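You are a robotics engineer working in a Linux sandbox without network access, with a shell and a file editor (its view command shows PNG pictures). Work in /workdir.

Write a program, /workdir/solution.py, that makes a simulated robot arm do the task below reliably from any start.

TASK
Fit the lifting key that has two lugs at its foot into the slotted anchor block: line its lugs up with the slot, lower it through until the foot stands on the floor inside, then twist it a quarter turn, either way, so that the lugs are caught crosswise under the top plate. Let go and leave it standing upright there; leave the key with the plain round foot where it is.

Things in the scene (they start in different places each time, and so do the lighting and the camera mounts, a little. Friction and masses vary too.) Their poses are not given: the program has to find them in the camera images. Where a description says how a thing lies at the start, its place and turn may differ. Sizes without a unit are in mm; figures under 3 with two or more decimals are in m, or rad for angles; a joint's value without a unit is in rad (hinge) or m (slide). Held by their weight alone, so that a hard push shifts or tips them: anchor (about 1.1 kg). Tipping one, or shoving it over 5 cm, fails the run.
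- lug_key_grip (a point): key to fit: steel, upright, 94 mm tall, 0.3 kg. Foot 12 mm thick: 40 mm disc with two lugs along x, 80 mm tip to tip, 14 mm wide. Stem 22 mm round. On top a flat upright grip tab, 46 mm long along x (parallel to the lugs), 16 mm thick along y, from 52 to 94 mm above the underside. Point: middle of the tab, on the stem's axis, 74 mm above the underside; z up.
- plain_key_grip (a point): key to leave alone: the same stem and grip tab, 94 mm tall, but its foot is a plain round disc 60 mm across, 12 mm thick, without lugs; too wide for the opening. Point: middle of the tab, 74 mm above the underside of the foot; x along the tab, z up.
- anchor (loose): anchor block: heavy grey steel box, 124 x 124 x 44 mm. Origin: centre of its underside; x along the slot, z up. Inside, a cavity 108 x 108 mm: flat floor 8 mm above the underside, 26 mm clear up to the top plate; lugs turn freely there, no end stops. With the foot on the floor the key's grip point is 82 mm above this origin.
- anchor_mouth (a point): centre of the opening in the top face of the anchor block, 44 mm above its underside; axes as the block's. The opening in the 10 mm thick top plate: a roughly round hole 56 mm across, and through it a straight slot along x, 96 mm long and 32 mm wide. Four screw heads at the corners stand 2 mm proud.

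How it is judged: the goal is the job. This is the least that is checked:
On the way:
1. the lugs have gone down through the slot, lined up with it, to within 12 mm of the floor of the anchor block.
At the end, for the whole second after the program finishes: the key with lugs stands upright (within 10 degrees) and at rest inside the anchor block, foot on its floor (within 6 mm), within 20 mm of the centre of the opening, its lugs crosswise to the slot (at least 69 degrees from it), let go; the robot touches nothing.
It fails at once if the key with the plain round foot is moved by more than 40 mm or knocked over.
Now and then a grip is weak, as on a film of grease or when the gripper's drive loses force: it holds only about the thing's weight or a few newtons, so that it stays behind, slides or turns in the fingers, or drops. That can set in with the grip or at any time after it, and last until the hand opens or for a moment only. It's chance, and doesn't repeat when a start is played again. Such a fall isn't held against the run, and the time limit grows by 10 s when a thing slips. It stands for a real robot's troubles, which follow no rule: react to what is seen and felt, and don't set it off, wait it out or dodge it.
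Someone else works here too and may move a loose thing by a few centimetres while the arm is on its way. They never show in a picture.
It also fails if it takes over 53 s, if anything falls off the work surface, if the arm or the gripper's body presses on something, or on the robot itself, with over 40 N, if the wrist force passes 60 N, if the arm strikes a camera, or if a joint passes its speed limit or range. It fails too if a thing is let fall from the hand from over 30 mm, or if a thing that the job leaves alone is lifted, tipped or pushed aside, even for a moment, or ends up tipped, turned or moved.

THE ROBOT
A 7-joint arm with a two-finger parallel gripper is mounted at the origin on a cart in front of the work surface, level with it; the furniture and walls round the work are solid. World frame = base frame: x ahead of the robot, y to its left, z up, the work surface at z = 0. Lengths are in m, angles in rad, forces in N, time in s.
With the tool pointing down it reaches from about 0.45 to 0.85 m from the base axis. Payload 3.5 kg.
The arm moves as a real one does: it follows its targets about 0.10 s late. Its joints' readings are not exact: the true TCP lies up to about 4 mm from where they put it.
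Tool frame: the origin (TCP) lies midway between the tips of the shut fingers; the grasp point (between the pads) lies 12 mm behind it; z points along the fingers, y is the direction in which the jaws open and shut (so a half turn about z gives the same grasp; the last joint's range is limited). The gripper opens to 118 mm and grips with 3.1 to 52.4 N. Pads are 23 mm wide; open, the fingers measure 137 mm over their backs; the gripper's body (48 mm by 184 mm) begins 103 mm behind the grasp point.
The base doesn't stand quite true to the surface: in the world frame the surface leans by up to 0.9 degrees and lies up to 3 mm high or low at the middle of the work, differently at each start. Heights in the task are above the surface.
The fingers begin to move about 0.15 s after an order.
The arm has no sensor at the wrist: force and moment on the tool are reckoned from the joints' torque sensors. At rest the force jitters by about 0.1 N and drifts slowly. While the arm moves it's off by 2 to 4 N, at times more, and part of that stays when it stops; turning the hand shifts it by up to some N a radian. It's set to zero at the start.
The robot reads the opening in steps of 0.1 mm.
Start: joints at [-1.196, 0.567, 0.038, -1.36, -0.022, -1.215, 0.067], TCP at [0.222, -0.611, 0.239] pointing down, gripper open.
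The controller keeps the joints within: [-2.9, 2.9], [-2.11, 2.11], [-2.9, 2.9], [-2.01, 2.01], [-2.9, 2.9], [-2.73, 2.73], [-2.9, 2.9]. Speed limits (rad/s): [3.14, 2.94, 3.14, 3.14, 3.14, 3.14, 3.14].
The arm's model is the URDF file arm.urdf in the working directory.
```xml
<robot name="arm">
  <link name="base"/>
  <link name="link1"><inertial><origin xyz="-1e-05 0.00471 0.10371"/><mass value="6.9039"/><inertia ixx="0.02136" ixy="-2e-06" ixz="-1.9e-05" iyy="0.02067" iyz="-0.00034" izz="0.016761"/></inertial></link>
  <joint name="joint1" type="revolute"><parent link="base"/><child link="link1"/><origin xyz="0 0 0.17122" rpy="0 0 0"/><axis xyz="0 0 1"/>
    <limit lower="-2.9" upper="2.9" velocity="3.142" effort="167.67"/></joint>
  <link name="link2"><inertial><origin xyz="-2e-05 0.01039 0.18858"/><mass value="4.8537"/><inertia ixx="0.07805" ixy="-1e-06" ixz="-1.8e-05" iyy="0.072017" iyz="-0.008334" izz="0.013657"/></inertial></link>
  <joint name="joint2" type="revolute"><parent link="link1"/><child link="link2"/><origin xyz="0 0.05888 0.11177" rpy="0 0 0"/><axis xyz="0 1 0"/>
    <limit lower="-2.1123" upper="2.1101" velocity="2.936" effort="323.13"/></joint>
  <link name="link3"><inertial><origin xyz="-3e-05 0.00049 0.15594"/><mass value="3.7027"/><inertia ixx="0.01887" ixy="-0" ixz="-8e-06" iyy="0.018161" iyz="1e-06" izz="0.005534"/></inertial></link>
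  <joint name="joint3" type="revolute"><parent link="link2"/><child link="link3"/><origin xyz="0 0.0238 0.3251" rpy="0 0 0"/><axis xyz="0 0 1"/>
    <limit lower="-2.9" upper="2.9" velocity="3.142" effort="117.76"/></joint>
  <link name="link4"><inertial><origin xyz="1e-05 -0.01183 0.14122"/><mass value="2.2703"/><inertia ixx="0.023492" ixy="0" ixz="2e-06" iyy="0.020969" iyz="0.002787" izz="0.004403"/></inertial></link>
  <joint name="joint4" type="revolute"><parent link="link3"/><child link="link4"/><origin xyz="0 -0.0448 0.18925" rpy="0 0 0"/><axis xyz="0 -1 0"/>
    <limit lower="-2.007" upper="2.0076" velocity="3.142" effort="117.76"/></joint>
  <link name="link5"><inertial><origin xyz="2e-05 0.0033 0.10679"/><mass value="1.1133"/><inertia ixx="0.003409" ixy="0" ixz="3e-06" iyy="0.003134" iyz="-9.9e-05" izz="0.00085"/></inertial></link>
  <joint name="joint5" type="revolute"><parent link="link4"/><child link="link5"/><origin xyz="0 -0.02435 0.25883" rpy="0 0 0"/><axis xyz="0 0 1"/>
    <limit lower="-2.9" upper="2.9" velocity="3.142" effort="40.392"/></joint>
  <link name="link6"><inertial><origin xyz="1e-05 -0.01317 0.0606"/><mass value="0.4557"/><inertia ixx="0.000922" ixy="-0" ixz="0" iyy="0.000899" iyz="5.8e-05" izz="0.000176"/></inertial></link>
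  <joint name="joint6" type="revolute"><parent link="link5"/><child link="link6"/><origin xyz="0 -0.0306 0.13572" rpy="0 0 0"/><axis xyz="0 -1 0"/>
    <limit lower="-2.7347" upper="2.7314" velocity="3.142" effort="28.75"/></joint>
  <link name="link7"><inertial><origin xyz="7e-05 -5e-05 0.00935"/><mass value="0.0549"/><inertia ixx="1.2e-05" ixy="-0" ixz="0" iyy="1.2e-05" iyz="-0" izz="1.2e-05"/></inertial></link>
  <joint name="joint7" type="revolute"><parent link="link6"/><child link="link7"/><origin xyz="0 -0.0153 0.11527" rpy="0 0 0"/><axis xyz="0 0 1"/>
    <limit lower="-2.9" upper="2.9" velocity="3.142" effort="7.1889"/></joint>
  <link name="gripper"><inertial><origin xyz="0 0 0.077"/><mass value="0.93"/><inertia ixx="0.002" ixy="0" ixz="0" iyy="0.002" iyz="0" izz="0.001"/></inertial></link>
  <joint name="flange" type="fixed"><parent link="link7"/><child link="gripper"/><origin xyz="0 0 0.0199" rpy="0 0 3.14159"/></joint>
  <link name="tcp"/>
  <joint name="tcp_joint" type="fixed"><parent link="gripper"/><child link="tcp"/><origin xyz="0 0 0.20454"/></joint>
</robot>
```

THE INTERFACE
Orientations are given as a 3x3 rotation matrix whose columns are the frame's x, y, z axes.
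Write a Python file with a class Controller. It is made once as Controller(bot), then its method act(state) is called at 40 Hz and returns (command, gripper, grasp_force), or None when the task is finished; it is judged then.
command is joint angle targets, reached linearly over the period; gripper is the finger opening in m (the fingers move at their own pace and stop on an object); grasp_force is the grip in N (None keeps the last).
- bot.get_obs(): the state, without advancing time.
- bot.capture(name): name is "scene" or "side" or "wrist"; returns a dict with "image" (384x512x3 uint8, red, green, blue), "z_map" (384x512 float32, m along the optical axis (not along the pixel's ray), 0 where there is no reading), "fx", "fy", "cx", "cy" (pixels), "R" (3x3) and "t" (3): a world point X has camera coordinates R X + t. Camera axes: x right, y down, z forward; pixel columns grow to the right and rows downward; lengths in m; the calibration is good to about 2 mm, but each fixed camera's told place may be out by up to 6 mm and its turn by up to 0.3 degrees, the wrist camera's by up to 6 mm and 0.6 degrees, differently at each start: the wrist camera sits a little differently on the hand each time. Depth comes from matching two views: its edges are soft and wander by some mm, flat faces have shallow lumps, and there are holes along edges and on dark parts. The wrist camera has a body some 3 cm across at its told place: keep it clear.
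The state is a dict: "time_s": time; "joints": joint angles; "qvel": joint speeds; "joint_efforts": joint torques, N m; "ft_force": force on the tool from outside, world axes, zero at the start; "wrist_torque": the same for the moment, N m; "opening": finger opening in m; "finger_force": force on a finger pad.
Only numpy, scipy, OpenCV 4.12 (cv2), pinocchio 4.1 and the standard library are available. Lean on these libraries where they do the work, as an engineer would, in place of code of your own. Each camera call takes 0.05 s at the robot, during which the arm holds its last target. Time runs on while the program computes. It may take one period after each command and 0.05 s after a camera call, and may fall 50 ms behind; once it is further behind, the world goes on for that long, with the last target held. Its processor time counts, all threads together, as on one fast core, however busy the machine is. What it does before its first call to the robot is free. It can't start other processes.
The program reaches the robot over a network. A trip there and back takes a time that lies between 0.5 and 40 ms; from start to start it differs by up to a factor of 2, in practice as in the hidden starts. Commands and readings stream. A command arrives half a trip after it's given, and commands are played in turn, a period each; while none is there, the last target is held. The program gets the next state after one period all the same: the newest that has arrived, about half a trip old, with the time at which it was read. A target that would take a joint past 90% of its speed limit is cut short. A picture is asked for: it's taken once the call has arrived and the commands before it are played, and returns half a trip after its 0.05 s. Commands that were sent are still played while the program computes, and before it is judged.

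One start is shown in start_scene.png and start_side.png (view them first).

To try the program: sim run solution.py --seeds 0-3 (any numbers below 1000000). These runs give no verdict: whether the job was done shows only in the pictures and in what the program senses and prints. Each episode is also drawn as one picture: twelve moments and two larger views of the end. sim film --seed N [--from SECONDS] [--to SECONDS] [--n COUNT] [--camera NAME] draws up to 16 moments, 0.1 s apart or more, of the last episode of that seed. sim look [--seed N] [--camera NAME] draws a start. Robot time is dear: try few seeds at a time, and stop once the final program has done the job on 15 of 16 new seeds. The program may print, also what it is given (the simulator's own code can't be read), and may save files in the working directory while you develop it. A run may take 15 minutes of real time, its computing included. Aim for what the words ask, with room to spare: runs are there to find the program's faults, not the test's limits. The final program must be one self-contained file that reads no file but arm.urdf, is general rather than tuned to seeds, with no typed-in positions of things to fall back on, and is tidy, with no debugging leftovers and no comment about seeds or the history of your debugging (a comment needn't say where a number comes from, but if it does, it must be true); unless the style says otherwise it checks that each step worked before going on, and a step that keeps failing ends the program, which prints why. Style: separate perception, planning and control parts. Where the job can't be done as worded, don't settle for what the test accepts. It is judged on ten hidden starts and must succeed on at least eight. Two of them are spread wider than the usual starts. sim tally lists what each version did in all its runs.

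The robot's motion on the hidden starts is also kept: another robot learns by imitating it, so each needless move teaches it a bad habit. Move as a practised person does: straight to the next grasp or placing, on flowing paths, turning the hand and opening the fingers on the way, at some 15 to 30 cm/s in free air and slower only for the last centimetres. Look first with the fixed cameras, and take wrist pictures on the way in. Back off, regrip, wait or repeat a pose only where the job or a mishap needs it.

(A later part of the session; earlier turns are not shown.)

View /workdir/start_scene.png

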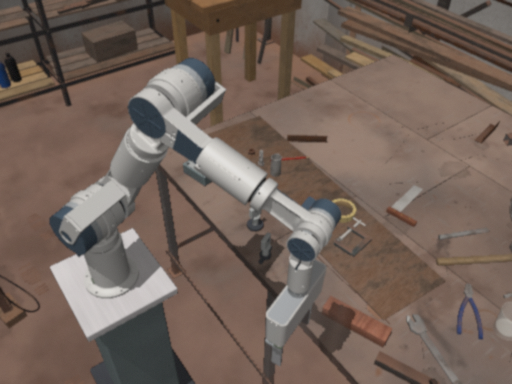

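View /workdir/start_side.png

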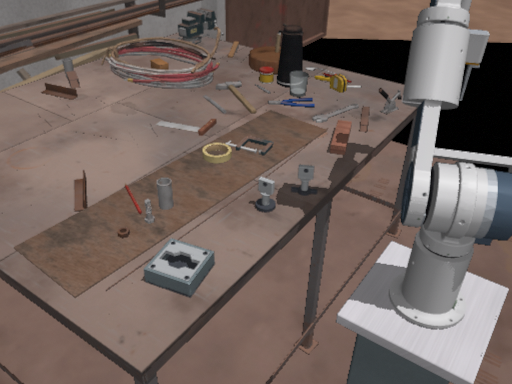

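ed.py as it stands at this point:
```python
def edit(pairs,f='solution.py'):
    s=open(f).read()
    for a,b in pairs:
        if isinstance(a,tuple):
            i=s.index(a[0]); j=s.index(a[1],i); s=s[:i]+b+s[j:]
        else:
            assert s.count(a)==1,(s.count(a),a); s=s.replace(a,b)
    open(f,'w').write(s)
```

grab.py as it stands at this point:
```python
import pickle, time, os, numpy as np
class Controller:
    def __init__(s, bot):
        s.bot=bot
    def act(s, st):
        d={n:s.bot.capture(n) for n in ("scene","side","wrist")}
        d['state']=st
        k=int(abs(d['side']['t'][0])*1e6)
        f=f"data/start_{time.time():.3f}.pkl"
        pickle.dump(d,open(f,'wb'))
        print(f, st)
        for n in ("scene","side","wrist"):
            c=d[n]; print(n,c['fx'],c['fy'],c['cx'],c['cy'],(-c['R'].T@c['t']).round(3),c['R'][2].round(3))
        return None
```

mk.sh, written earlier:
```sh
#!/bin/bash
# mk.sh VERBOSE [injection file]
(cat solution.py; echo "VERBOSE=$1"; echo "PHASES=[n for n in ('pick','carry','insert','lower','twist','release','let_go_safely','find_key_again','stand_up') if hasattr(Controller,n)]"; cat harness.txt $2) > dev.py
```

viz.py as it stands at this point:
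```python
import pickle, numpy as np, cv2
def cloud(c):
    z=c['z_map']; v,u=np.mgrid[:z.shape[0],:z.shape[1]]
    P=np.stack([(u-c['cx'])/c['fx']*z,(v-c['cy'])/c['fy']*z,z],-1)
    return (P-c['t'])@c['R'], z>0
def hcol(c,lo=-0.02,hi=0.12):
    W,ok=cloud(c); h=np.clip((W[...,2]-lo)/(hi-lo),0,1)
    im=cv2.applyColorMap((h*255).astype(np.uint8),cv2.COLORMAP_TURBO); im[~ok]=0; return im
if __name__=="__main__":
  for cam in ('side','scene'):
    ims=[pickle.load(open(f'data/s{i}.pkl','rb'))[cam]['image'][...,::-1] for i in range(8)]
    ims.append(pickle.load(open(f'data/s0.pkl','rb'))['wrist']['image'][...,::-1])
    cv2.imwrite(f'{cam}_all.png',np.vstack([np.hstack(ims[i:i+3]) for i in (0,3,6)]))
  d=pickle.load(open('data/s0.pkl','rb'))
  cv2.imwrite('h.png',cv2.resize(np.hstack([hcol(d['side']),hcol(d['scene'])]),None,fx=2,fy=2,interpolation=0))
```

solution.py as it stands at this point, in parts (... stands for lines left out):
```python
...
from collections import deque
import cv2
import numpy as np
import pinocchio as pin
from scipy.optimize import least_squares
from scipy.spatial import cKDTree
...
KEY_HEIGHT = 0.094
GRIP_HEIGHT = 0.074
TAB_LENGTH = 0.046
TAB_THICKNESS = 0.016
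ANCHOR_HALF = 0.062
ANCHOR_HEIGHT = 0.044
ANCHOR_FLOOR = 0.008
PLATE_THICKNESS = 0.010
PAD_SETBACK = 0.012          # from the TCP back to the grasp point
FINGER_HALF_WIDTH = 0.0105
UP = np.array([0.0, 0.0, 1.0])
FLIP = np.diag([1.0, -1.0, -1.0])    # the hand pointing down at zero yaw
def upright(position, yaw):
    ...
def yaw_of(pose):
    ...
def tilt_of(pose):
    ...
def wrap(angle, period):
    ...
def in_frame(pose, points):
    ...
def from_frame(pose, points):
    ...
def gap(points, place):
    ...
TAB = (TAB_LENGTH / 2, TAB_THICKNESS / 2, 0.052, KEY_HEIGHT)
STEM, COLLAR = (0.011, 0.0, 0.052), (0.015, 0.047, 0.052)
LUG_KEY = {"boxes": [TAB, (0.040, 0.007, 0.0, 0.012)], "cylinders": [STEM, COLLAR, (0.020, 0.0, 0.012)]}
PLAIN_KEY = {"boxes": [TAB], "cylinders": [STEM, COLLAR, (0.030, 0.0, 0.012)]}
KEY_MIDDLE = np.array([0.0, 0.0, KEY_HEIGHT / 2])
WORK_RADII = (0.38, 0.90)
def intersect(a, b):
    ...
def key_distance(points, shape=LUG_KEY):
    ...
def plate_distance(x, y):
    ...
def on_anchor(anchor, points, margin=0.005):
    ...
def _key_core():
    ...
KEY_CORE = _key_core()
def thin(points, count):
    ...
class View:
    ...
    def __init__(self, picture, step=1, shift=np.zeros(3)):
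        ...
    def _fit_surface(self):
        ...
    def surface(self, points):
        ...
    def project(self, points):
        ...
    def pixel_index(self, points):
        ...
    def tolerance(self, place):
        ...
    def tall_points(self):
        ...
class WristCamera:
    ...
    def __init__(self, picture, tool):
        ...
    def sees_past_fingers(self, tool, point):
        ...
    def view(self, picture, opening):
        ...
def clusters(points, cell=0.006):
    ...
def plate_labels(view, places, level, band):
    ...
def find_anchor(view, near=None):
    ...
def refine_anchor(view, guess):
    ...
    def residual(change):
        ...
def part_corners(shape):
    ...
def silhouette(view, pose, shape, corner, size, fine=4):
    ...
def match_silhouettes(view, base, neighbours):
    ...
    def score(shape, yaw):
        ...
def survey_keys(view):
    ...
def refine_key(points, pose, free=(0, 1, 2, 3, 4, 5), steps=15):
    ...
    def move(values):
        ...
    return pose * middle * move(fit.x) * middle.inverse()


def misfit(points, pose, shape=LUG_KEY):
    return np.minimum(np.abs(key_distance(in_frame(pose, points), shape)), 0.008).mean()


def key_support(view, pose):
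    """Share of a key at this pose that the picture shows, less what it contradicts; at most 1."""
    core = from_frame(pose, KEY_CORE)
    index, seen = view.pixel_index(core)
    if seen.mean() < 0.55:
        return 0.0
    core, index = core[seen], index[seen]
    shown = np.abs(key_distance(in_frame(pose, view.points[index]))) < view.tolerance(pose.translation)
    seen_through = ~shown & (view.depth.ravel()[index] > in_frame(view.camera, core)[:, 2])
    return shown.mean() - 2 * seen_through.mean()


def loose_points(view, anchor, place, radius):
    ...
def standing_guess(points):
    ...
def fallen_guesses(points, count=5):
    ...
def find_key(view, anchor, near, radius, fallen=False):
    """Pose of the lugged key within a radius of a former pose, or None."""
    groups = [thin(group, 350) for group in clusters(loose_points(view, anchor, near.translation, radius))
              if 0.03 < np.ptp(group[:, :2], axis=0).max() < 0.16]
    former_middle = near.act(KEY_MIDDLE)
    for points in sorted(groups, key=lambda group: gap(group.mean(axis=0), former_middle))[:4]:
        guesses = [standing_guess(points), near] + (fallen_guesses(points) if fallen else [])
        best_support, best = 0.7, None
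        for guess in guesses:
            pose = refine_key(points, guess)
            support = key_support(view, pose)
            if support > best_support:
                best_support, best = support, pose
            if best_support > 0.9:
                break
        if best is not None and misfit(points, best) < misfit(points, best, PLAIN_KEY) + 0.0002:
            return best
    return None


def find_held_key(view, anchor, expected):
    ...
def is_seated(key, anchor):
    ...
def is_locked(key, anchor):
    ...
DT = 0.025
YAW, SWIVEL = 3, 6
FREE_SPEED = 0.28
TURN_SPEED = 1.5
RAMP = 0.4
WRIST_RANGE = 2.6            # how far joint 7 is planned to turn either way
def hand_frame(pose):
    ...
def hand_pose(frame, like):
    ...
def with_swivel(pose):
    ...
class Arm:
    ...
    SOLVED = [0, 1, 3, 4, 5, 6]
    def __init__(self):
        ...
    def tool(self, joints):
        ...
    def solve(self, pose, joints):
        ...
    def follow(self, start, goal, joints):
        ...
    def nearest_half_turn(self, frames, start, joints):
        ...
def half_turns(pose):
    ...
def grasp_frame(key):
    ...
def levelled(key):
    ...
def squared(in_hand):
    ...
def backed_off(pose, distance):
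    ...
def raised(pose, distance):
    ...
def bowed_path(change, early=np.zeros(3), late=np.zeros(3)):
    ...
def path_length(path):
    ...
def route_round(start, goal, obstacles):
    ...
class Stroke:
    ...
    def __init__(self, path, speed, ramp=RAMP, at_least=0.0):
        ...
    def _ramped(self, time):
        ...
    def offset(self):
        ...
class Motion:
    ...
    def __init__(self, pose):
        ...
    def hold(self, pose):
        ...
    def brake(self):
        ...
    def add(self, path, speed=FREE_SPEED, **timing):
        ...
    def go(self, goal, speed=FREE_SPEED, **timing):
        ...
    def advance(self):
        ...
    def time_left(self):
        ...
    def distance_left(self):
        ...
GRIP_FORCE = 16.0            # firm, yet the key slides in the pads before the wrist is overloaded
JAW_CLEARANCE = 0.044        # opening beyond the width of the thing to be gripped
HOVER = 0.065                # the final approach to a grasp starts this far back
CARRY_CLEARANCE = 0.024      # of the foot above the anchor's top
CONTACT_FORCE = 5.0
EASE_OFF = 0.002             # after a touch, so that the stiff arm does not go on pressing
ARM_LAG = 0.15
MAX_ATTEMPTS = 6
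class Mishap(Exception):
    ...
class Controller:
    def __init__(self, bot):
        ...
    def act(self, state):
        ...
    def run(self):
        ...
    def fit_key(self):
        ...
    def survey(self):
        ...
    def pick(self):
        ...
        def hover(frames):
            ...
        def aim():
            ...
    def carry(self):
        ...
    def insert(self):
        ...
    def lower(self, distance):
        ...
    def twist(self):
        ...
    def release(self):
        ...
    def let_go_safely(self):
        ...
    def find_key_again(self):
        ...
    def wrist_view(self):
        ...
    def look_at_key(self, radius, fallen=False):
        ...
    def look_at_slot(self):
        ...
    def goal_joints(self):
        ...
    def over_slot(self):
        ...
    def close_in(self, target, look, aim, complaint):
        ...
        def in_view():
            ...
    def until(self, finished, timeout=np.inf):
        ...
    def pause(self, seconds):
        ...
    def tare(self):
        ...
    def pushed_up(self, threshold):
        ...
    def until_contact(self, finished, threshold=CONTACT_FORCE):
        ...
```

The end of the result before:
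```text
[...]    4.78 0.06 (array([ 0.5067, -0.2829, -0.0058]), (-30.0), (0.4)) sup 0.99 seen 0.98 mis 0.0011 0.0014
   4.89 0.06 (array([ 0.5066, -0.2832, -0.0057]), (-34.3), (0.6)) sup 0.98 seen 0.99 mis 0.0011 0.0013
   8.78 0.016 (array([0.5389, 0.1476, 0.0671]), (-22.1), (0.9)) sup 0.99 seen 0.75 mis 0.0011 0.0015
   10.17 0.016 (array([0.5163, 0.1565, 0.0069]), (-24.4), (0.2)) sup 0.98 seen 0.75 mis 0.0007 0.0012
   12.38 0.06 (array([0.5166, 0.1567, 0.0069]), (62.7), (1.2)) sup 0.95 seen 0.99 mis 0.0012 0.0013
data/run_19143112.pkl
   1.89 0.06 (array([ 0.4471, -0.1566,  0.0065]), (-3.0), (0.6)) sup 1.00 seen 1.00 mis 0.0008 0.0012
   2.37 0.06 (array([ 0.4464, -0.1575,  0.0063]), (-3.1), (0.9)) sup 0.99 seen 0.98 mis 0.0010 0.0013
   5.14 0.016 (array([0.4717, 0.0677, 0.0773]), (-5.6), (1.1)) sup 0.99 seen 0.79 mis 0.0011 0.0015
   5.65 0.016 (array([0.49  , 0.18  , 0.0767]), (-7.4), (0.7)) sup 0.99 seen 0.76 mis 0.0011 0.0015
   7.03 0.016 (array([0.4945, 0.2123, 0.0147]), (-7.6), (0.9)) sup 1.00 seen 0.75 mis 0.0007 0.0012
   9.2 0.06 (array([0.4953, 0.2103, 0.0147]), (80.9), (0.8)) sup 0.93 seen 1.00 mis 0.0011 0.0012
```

```bash
cd /workdir; python3 - <<'E'
from ed import edit
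edit([
('''        if best is not None and misfit(points, best) < misfit(points, best, PLAIN_KEY) + 0.0002:
            return best
''','''        if best is not None and (gap(best.translation, anchor.translation) < 0.04 or shows_lugs(points, best)):
            return best
'''),
("def key_support(",'''def shows_lugs(points, pose):
    """Whether the foot of the key at this pose is seen, and is the lugged one rather than the plain one."""
    foot = points[in_frame(pose, points)[:, 2] < 0.016]
    return len(foot) >= 8 and misfit(foot, pose) < misfit(foot, pose, PLAIN_KEY)


def key_support('''),
])
E
cat > t_plain.py <<'E'
import sys,pickle,glob,numpy as np, solution as S
from solution import *
res={0:[],1:[]}
def sl(points,pose):
    foot = points[in_frame(pose, points)[:, 2] < 0.016]
    res[cur].append((len(foot),round(1000*float(misfit(foot,pose,PLAIN_KEY)-misfit(foot,pose)),1) if len(foot) else 0)); return True
S.shows_lugs=sl
for fn in glob.glob('data/run_*'):
    log,pics,ev=pickle.load(open(fn,'rb')); arm=Arm(); w=WristCamera(pics[0][2],arm.tool(pics[0][1]['joints']))
    v=View(pics[1][2]); a=find_anchor(v); ks=survey_keys(v)
    for n,st,c,i in pics[2:]:
        v,tool=w.view(c,st['opening'])
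        for cur in (0,1): find_key(v,a,ks[cur],.08)
print(res)
E
python3 t_plain.py
cat > inj_drop.txt <<'E'
import random
def _inject(s,out):
    if not hasattr(s,'when'): s.when=random.SystemRandom().uniform(.3,1.5); s.fired=None
    t=s.state['time_s']
    if s.fired is None and s.phase=='insert' and t-s.t0>s.when: s.fired=t; s.note('INJECT drop',s.when)
    if s.fired is not None and t-s.fired<.12: return out[0],.02,out[2]
    return out
Controller.inject=_inject
E
./mk.sh 1 inj_drop.txt; sim run dev.py --seeds 8-11 | grep -v -E '^    [0-9.]+ (pick|carry|insert|lower|twist|release)$'
```

```text
{0: [(65, 1.0), (86, 0.9), (55, 0.9), (69, 1.3), (82, 1.6), (83, 1.2), (73, 1.1), (99, 1.1), (58, 1.4), (105, 1.2), (65, 1.7), (104, 1.1), (61, 1.4), (56, 0.2), (87, 1.1), (59, 1.6), (51, 1.7), (59, 1.4), (56, 1.3)], 1: [(145, -2.1), (109, -1.6), (125, -2.1), (116, -2.1), (118, -1.4), (107, -1.6), (93, -1.5), (120, -1.8), (104, -1.6), (114, -1.8), (153, -2.0), (147, -1.8), (106, -2.0), (103, -2.0), (92, -0.5), (127, -2.3), (92, -1.1), (86, -0.7), (105, -1.3), (91, -0.8), (97, -1.7), (88, -2.2), (110, -2.0), (90, -2.0), (107, -1.9), (104, -2.1)]}
seed 8: stopped at 12.81 s: the arm or the gripper's body pressed on something with over 40 N (12.81 s, 0.49 s of it while the program computed)
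  peaks (forces smoothed over 0.04 s; joint_speed as a share of its limit): {'wrist_N': 72.26, 'joint_speed': 0.87}; upsets: ['lug_key was moved 16 mm at 7.8 s']
  printed:
    3.9 s: the key with lugs is not where it was
    11.0 s: the key slipped out of the fingers
seed 9: ran (10.81 s, 0.11 s of it while the program computed)
  peaks (forces smoothed over 0.04 s; joint_speed as a share of its limit): {'wrist_N': 17.89, 'joint_speed': 0.48}; upsets: ['lug_key was moved 22 mm at 2.4 s']
  printed:
    Done: the key stands locked in the anchor.
    data/run_19290823.pkl final [0.6 1.8 8.3] 91 1.6 anchor [ 0.546  0.168 -0.003] pics 9
    0.00    survey True K [504.4 -35.2 -12.9] yaw 15 tilt 0.0 A [544.  180.3 -15.3] yaw 17 tilt 0.0 H None
    2.34    look_at_key True K [503.3 -50.8  -0.5] yaw 24 tilt 0.2 A [544.  180.3  -2.8] yaw 17 tilt 0.0 H None
    2.82    look_at_key True K [483.6 -62.9  -0.2] yaw 23 tilt 1.1 A [544.  180.3  -2.8] yaw 17 tilt 0.0 H None
    3.12    look_at_key True K [483.  -61.9  -0.2] yaw 21 tilt 0.7 A [549.1 167.   -2.2] yaw 16 tilt 0.0 H None
    5.38    look_at_slot True K [506.   17.2  68.8] yaw 19 tilt 0.4 A [548.  167.2  -2.4] yaw 15 tilt 0.0 H [-1.3  0.5 61.5]
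    5.88    look_at_slot True K [540.7 136.7  68.3] yaw 16 tilt 0.6 A [547.  168.2  -2.8] yaw 15 tilt 0.0 H [-1.4  0.6 61.5]
    7.28    look_at_slot True K [547.7 168.9   5.8] yaw 15 tilt 0.3 A [547.2 168.2  -2.7] yaw 15 tilt 0.0 H [-0.9  0.4 61.5]
    9.45    look_at_key True K [546.4 169.5   5.8] yaw 106 tilt 1.6 A [546.3 167.6  -2.6] yaw 15 tilt 0.0 H None
seed 10: ran (11.11 s, 0.1 s of it while the program computed)
  peaks (forces smoothed over 0.04 s; joint_speed as a share of its limit): {'wrist_N': 4.27, 'joint_speed': 0.48}
  printed:
    Done: the key stands locked in the anchor.
    data/run_19288360.pkl final [0.9 0.4 8.2] -90 0.8 anchor [ 0.509  0.144 -0.002] pics 8
    0.00    survey True K [ 522.  -250.5   -5.5] yaw 120 tilt 0.0 A [505.2 155.9  -4.7] yaw 161 tilt 0.0 H None
    2.16    look_at_key True K [ 524.4 -264.8   -4.2] yaw 120 tilt 1.1 A [505.2 155.9  -3.4] yaw 161 tilt 0.0 H None
    2.36    look_at_key True K [ 525.4 -265.2   -4.3] yaw 123 tilt 0.5 A [505.2 155.9  -3.4] yaw 161 tilt 0.0 H None
    5.44 INJECT drop 1.3789061820230226
    5.92    look_at_slot True K [516.2 129.5  43.2] yaw -21 tilt 1.5 A [509.5 143.9  -1.9] yaw 160 tilt 0.0 H [ 1.1  1.1 84.5]
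    6.27    look_at_slot True K [506.7 152.2  47.7] yaw -19 tilt 1.6 A [509.7 144.2  -1.9] yaw 160 tilt 0.0 H [ 1.4  0.8 84.6]
    7.58    look_at_slot True K [509.7 144.    7.7] yaw -20 tilt 1.4 A [509.9 143.7  -2. ] yaw 160 tilt 0.0 H [ 0.9  1.2 84.5]
    9.75    look_at_key True K [508.5 143.9   6.6] yaw 69 tilt 0.8 A [509.4 144.   -1.7] yaw 160 tilt 0.0 H None
seed 11: ran (10.12 s, 0.12 s of it while the program computed)
  peaks (forces smoothed over 0.04 s; joint_speed as a share of its limit): {'wrist_N': 18.72, 'joint_speed': 0.48}
  printed:
    Done: the key stands locked in the anchor.
    data/run_19288064.pkl final [ 0.  -0.7  8.3] -91 1.4 anchor [ 0.511  0.11  -0.008] pics 7
    0.00    survey True K [516.5 -87.4  -0.1] yaw 165 tilt 0.0 A [514.8 119.1  -3.4] yaw 153 tilt 0.0 H None
    2.20    look_at_key True K [508.6 -97.4  -7.9] yaw 163 tilt 0.8 A [514.8 119.1 -11.2] yaw 153 tilt 0.0 H None
    2.67    look_at_key True K [508.  -98.4  -6.9] yaw 162 tilt 1.6 A [510.2 108.2  -9.7] yaw 153 tilt 0.0 H None
    5.26    look_at_slot True K [509.1  78.5  61.3] yaw -26 tilt 0.2 A [508.8 109.1  -8.5] yaw 152 tilt 0.0 H [ 0.5  0.7 61. ]
    6.58    look_at_slot True K [509.3 109.3   0.6] yaw -28 tilt 0.3 A [508.9 109.3  -7.9] yaw 152 tilt 0.0 H [ 0.7  0.7 61. ]
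    8.77    look_at_key True K [511.4 110.4   0.4] yaw 61 tilt 1.4 A [511.1 109.8  -7.9] yaw 152 tilt 0.0 H None
seed 8 drawn, picture: /workdir/pics/film_21_8.png
seed 9 drawn, picture: /workdir/pics/film_21_9.png
seed 10 drawn, picture: /workdir/pics/film_21_10.png
seed 11 drawn, picture: /workdir/pics/film_21_11.png
4 run
```

```bash
cd /workdir; sim film --seed 8 --from 10.3 --to 12.8 --n 12 --camera side; sim film --seed 8 --from 2 --to 12.8 --n 16 --camera wrist; ls -t pics | head -3
```

View /workdir/pics/film_21_8.png

```text
picture: /workdir/pics/part_0_8.png
picture: /workdir/pics/part_1_8.png
part_1_8.png
part_0_8.png
film_21_11.png
```

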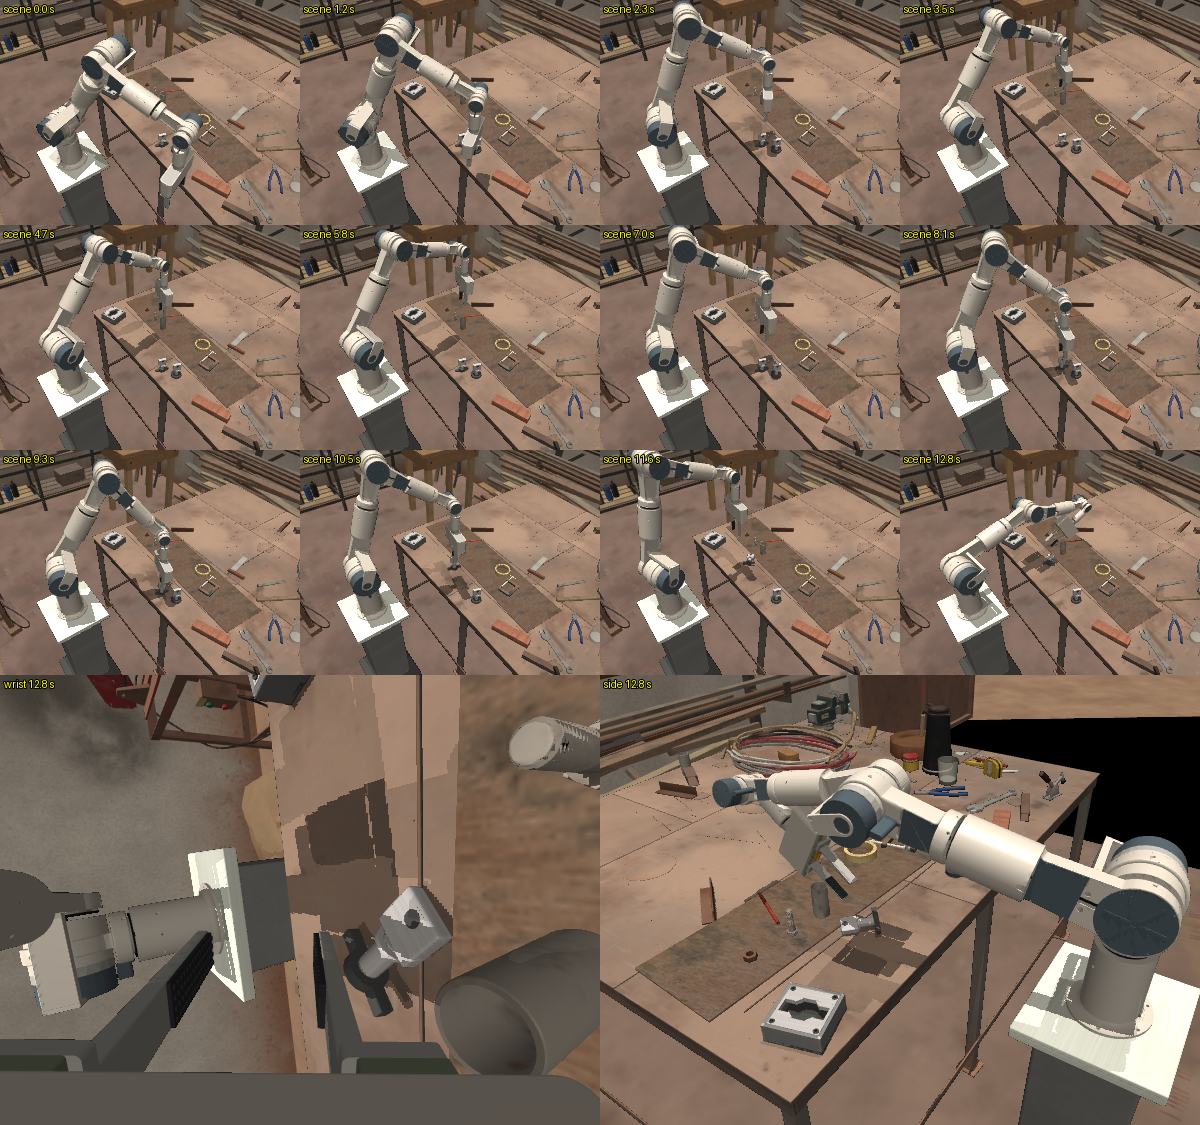

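```bash
cd /workdir; cat > grab.py <<'E'
import pickle, time
class Controller:
    def __init__(s, bot): s.bot=bot
    def act(s, st):
        d={n:s.bot.capture(n) for n in ("scene","side","wrist")}; d['state']=st
        f=f"data/start_{time.time_ns()}.pkl"; pickle.dump(d,open(f,'wb')); print(f)
E
sim run grab.py --seeds 8-35 | awk '/^seed/{s=$2+0} /data\/start/{print "mv",$1,"data/s" s ".pkl"}' | sh
cat > sv.py <<'E'
import pickle,time,numpy as np,cv2,solution as S
from solution import *
_m=S.match_silhouettes; rec=[]
def mm(v,b,n):
    r=_m(v,b,n); g=v.points[v.valid&(gap(v.points,b)<.04)&(v.height>.055)]; rec.append(f"({b[0]:.2f},{b[1]:+.2f} L{r[0]:.2f} P{r[1]:.2f} h{1000*np.percentile(g[:,2]-v.surface(g),97):.0f})"); return r
S.match_silhouettes=mm; ims=[]
for i in range(36):
    rec.clear(); s=pickle.load(open(f'data/s{i}.pkl','rb')); v=View(s['side']); a=find_anchor(v); k=survey_keys(v)
    print(i,a and (a.translation[:2].round(2).tolist(),round(np.degrees(wrap(yaw_of(a),np.pi)))),*sorted(rec))
    im=v.image[...,::-1].copy()
    for p,c in zip(k,[(0,255,0),(0,0,255),(255,0,0)]): cv2.circle(im,tuple(v.project(p.act(.12*UP)).astype(int)),3,c,-1)
    if a is not None: cv2.line(im,*[tuple(v.project(a.act(np.array([x,0,.044]))).astype(int)) for x in(-.048,.048)],(0,255,255))
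    cv2.putText(im,str(i),(110,140),0,.6,(255,255,255),2); ims.append(im[120:340,100:350])
cv2.imwrite('h.png',cv2.resize(np.vstack([np.hstack(ims[i:i+6]) for i in range(0,36,6)]),None,fx=1.35,fy=1.35))
E
python3 sv.py
```

View /workdir/h.png

```text
0 ([0.49, 0.13], -27) (0.49,-0.33 L0.95 P0.83 h89) (0.51,-0.05 L0.77 P0.95 h93) (0.73,+0.05 L0.81 P0.76 h81)
1 ([0.52, 0.39], 25) (0.49,-0.12 L0.83 P0.95 h94) (0.50,-0.35 L0.93 P0.84 h86) (0.77,+0.08 L0.78 P0.72 h79)
2 ([0.52, 0.17], -21) (0.50,-0.26 L0.95 P0.85 h92) (0.52,-0.07 L0.77 P0.95 h93) (0.75,+0.07 L0.82 P0.79 h80)
3 ([0.5, 0.07], 5) (0.46,-0.06 L0.81 P0.93 h91) (0.51,-0.23 L0.94 P0.80 h89) (0.75,+0.09 L0.74 P0.69 h80)
4 ([0.54, 0.2], 1) (0.48,-0.04 L0.93 P0.80 h92) (0.54,-0.28 L0.87 P0.94 h88) (0.74,+0.09 L0.81 P0.76 h84)
5 ([0.5, 0.37], -12) (0.47,-0.09 L0.92 P0.78 h90) (0.47,-0.25 L0.83 P0.94 h90) (0.75,+0.10 L0.80 P0.77 h81)
6 ([0.49, 0.22], -7) (0.45,-0.15 L0.90 P0.78 h93) (0.52,-0.31 L0.83 P0.92 h90) (0.75,+0.08 L0.79 P0.73 h80)
7 ([0.5, 0.17], -16) (0.49,-0.04 L0.78 P0.94 h92) (0.54,-0.33 L0.93 P0.83 h89) (0.73,+0.10 L0.81 P0.76 h81)
8 ([0.49, 0.37], 17) (0.70,+0.07 L0.82 P0.76 h80)
9 ([0.54, 0.18], 17) (0.50,-0.04 L0.93 P0.79 h91) (0.50,-0.29 L0.87 P0.95 h90) (0.76,+0.11 L0.77 P0.73 h82)
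10 ([0.51, 0.16], -19) (0.51,-0.09 L0.84 P0.93 h92) (0.52,-0.25 L0.93 P0.79 h94) (0.76,+0.06 L0.77 P0.72 h80)
11 ([0.51, 0.12], -27) (0.52,-0.09 L0.96 P0.81 h93) (0.52,-0.23 L0.86 P0.96 h91) (0.74,+0.06 L0.80 P0.75 h81)
12 ([0.52, 0.29], -18) (0.46,-0.30 L0.94 P0.83 h94) (0.52,-0.10 L0.83 P0.95 h89) (0.69,+0.09 L0.81 P0.77 h81)
13 ([0.53, 0.27], -12) (0.47,-0.07 L0.81 P0.94 h92) (0.54,-0.24 L0.90 P0.79 h92) (0.72,+0.09 L0.82 P0.77 h84)
14 ([0.51, 0.14], 23) (0.47,-0.10 L0.92 P0.78 h90) (0.55,-0.26 L0.82 P0.89 h88) (0.76,+0.07 L0.79 P0.73 h81)
15 ([0.52, 0.24], -27) (0.45,-0.03 L0.96 P0.80 h94) (0.54,-0.27 L0.85 P0.95 h93) (0.73,+0.06 L0.84 P0.80 h80)
16 ([0.53, 0.25], -8) (0.50,-0.14 L0.83 P0.95 h89) (0.50,-0.29 L0.94 P0.83 h89) (0.76,+0.09 L0.81 P0.71 h81)
17 ([0.5, 0.11], -8) (0.50,-0.03 L0.94 P0.77 h95) (0.53,-0.29 L0.86 P0.95 h91) (0.71,+0.10 L0.83 P0.78 h82)
18 ([0.48, 0.22], -24) (0.52,+0.02 L0.93 P0.76 h95) (0.55,-0.26 L0.86 P0.94 h87) (0.74,+0.12 L0.82 P0.77 h80)
19 ([0.49, 0.2], -24) (0.47,-0.23 L0.84 P0.95 h90) (0.54,+0.03 L0.93 P0.76 h93) (0.77,+0.09 L0.79 P0.74 h80)
20 ([0.52, 0.17], 1) (0.48,-0.30 L0.86 P0.96 h91) (0.51,-0.21 L0.95 P0.82 h89) (0.69,+0.03 L0.82 P0.79 h84)
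21 ([0.5, 0.29], -23) (0.44,-0.04 L0.91 P0.77 h93) (0.52,-0.27 L0.84 P0.94 h88) (0.75,+0.11 L0.79 P0.74 h82)
22 None (0.46,-0.26 L0.83 P0.94 h91) (0.52,-0.04 L0.93 P0.83 h90) (0.74,+0.09 L0.81 P0.76 h80)
23 ([0.5, 0.14], -23) (0.47,-0.36 L0.96 P0.84 h93) (0.53,-0.08 L0.81 P0.95 h94) (0.71,+0.05 L0.82 P0.79 h80)
24 ([0.51, 0.18], 2) (0.52,-0.09 L0.81 P0.93 h92) (0.53,-0.25 L0.94 P0.81 h89) (0.70,+0.09 L0.83 P0.77 h84)
25 ([0.51, 0.02], -10) (0.50,-0.10 L0.86 P0.96 h91) (0.54,-0.40 L0.94 P0.85 h87) (0.75,+0.03 L0.77 P0.71 h82)
26 ([0.49, 0.18], 13) (0.47,+0.03 L0.92 P0.77 h94) (0.51,-0.28 L0.85 P0.96 h88) (0.75,+0.09 L0.78 P0.72 h80)
27 ([0.48, 0.24], -11) (0.43,-0.24 L0.93 P0.83 h91) (0.55,-0.04 L0.83 P0.96 h93) (0.78,+0.07 L0.78 P0.71 h79)
28 ([0.52, 0.24], -27) (0.47,-0.06 L0.84 P0.96 h92) (0.47,-0.34 L0.95 P0.84 h91) (0.73,+0.12 L0.82 P0.78 h81)
29 ([0.51, 0.21], -13) (0.51,-0.10 L0.86 P0.94 h90) (0.52,-0.39 L0.93 P0.84 h84) (0.72,+0.09 L0.84 P0.77 h82)
30 ([0.49, 0.17], 6) (0.46,-0.09 L0.95 P0.76 h96) (0.48,-0.27 L0.86 P0.95 h92) (0.73,+0.06 L0.82 P0.77 h80)
31 ([0.48, 0.03], -1) (0.52,-0.10 L0.80 P0.89 h92) (0.52,-0.20 L0.91 P0.78 h91) (0.75,+0.08 L0.76 P0.70 h79)
32 ([0.51, 0.22], -11) (0.53,-0.06 L0.93 P0.78 h92) (0.54,-0.27 L0.83 P0.93 h86) (0.75,+0.07 L0.79 P0.74 h81)
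33 ([0.52, 0.22], -14) (0.48,-0.27 L0.95 P0.84 h90) (0.51,-0.09 L0.79 P0.94 h92) (0.72,+0.04 L0.82 P0.79 h83)
34 ([0.53, 0.29], 9) (0.44,-0.10 L0.91 P0.76 h94) (0.51,-0.27 L0.85 P0.94 h91) (0.72,+0.10 L0.82 P0.78 h83)
35 ([0.51, 0.2], 26) (0.47,-0.11 L0.91 P0.76 h91) (0.53,-0.25 L0.82 P0.94 h91) (0.72,+0.04 L0.82 P0.76 h84)
```

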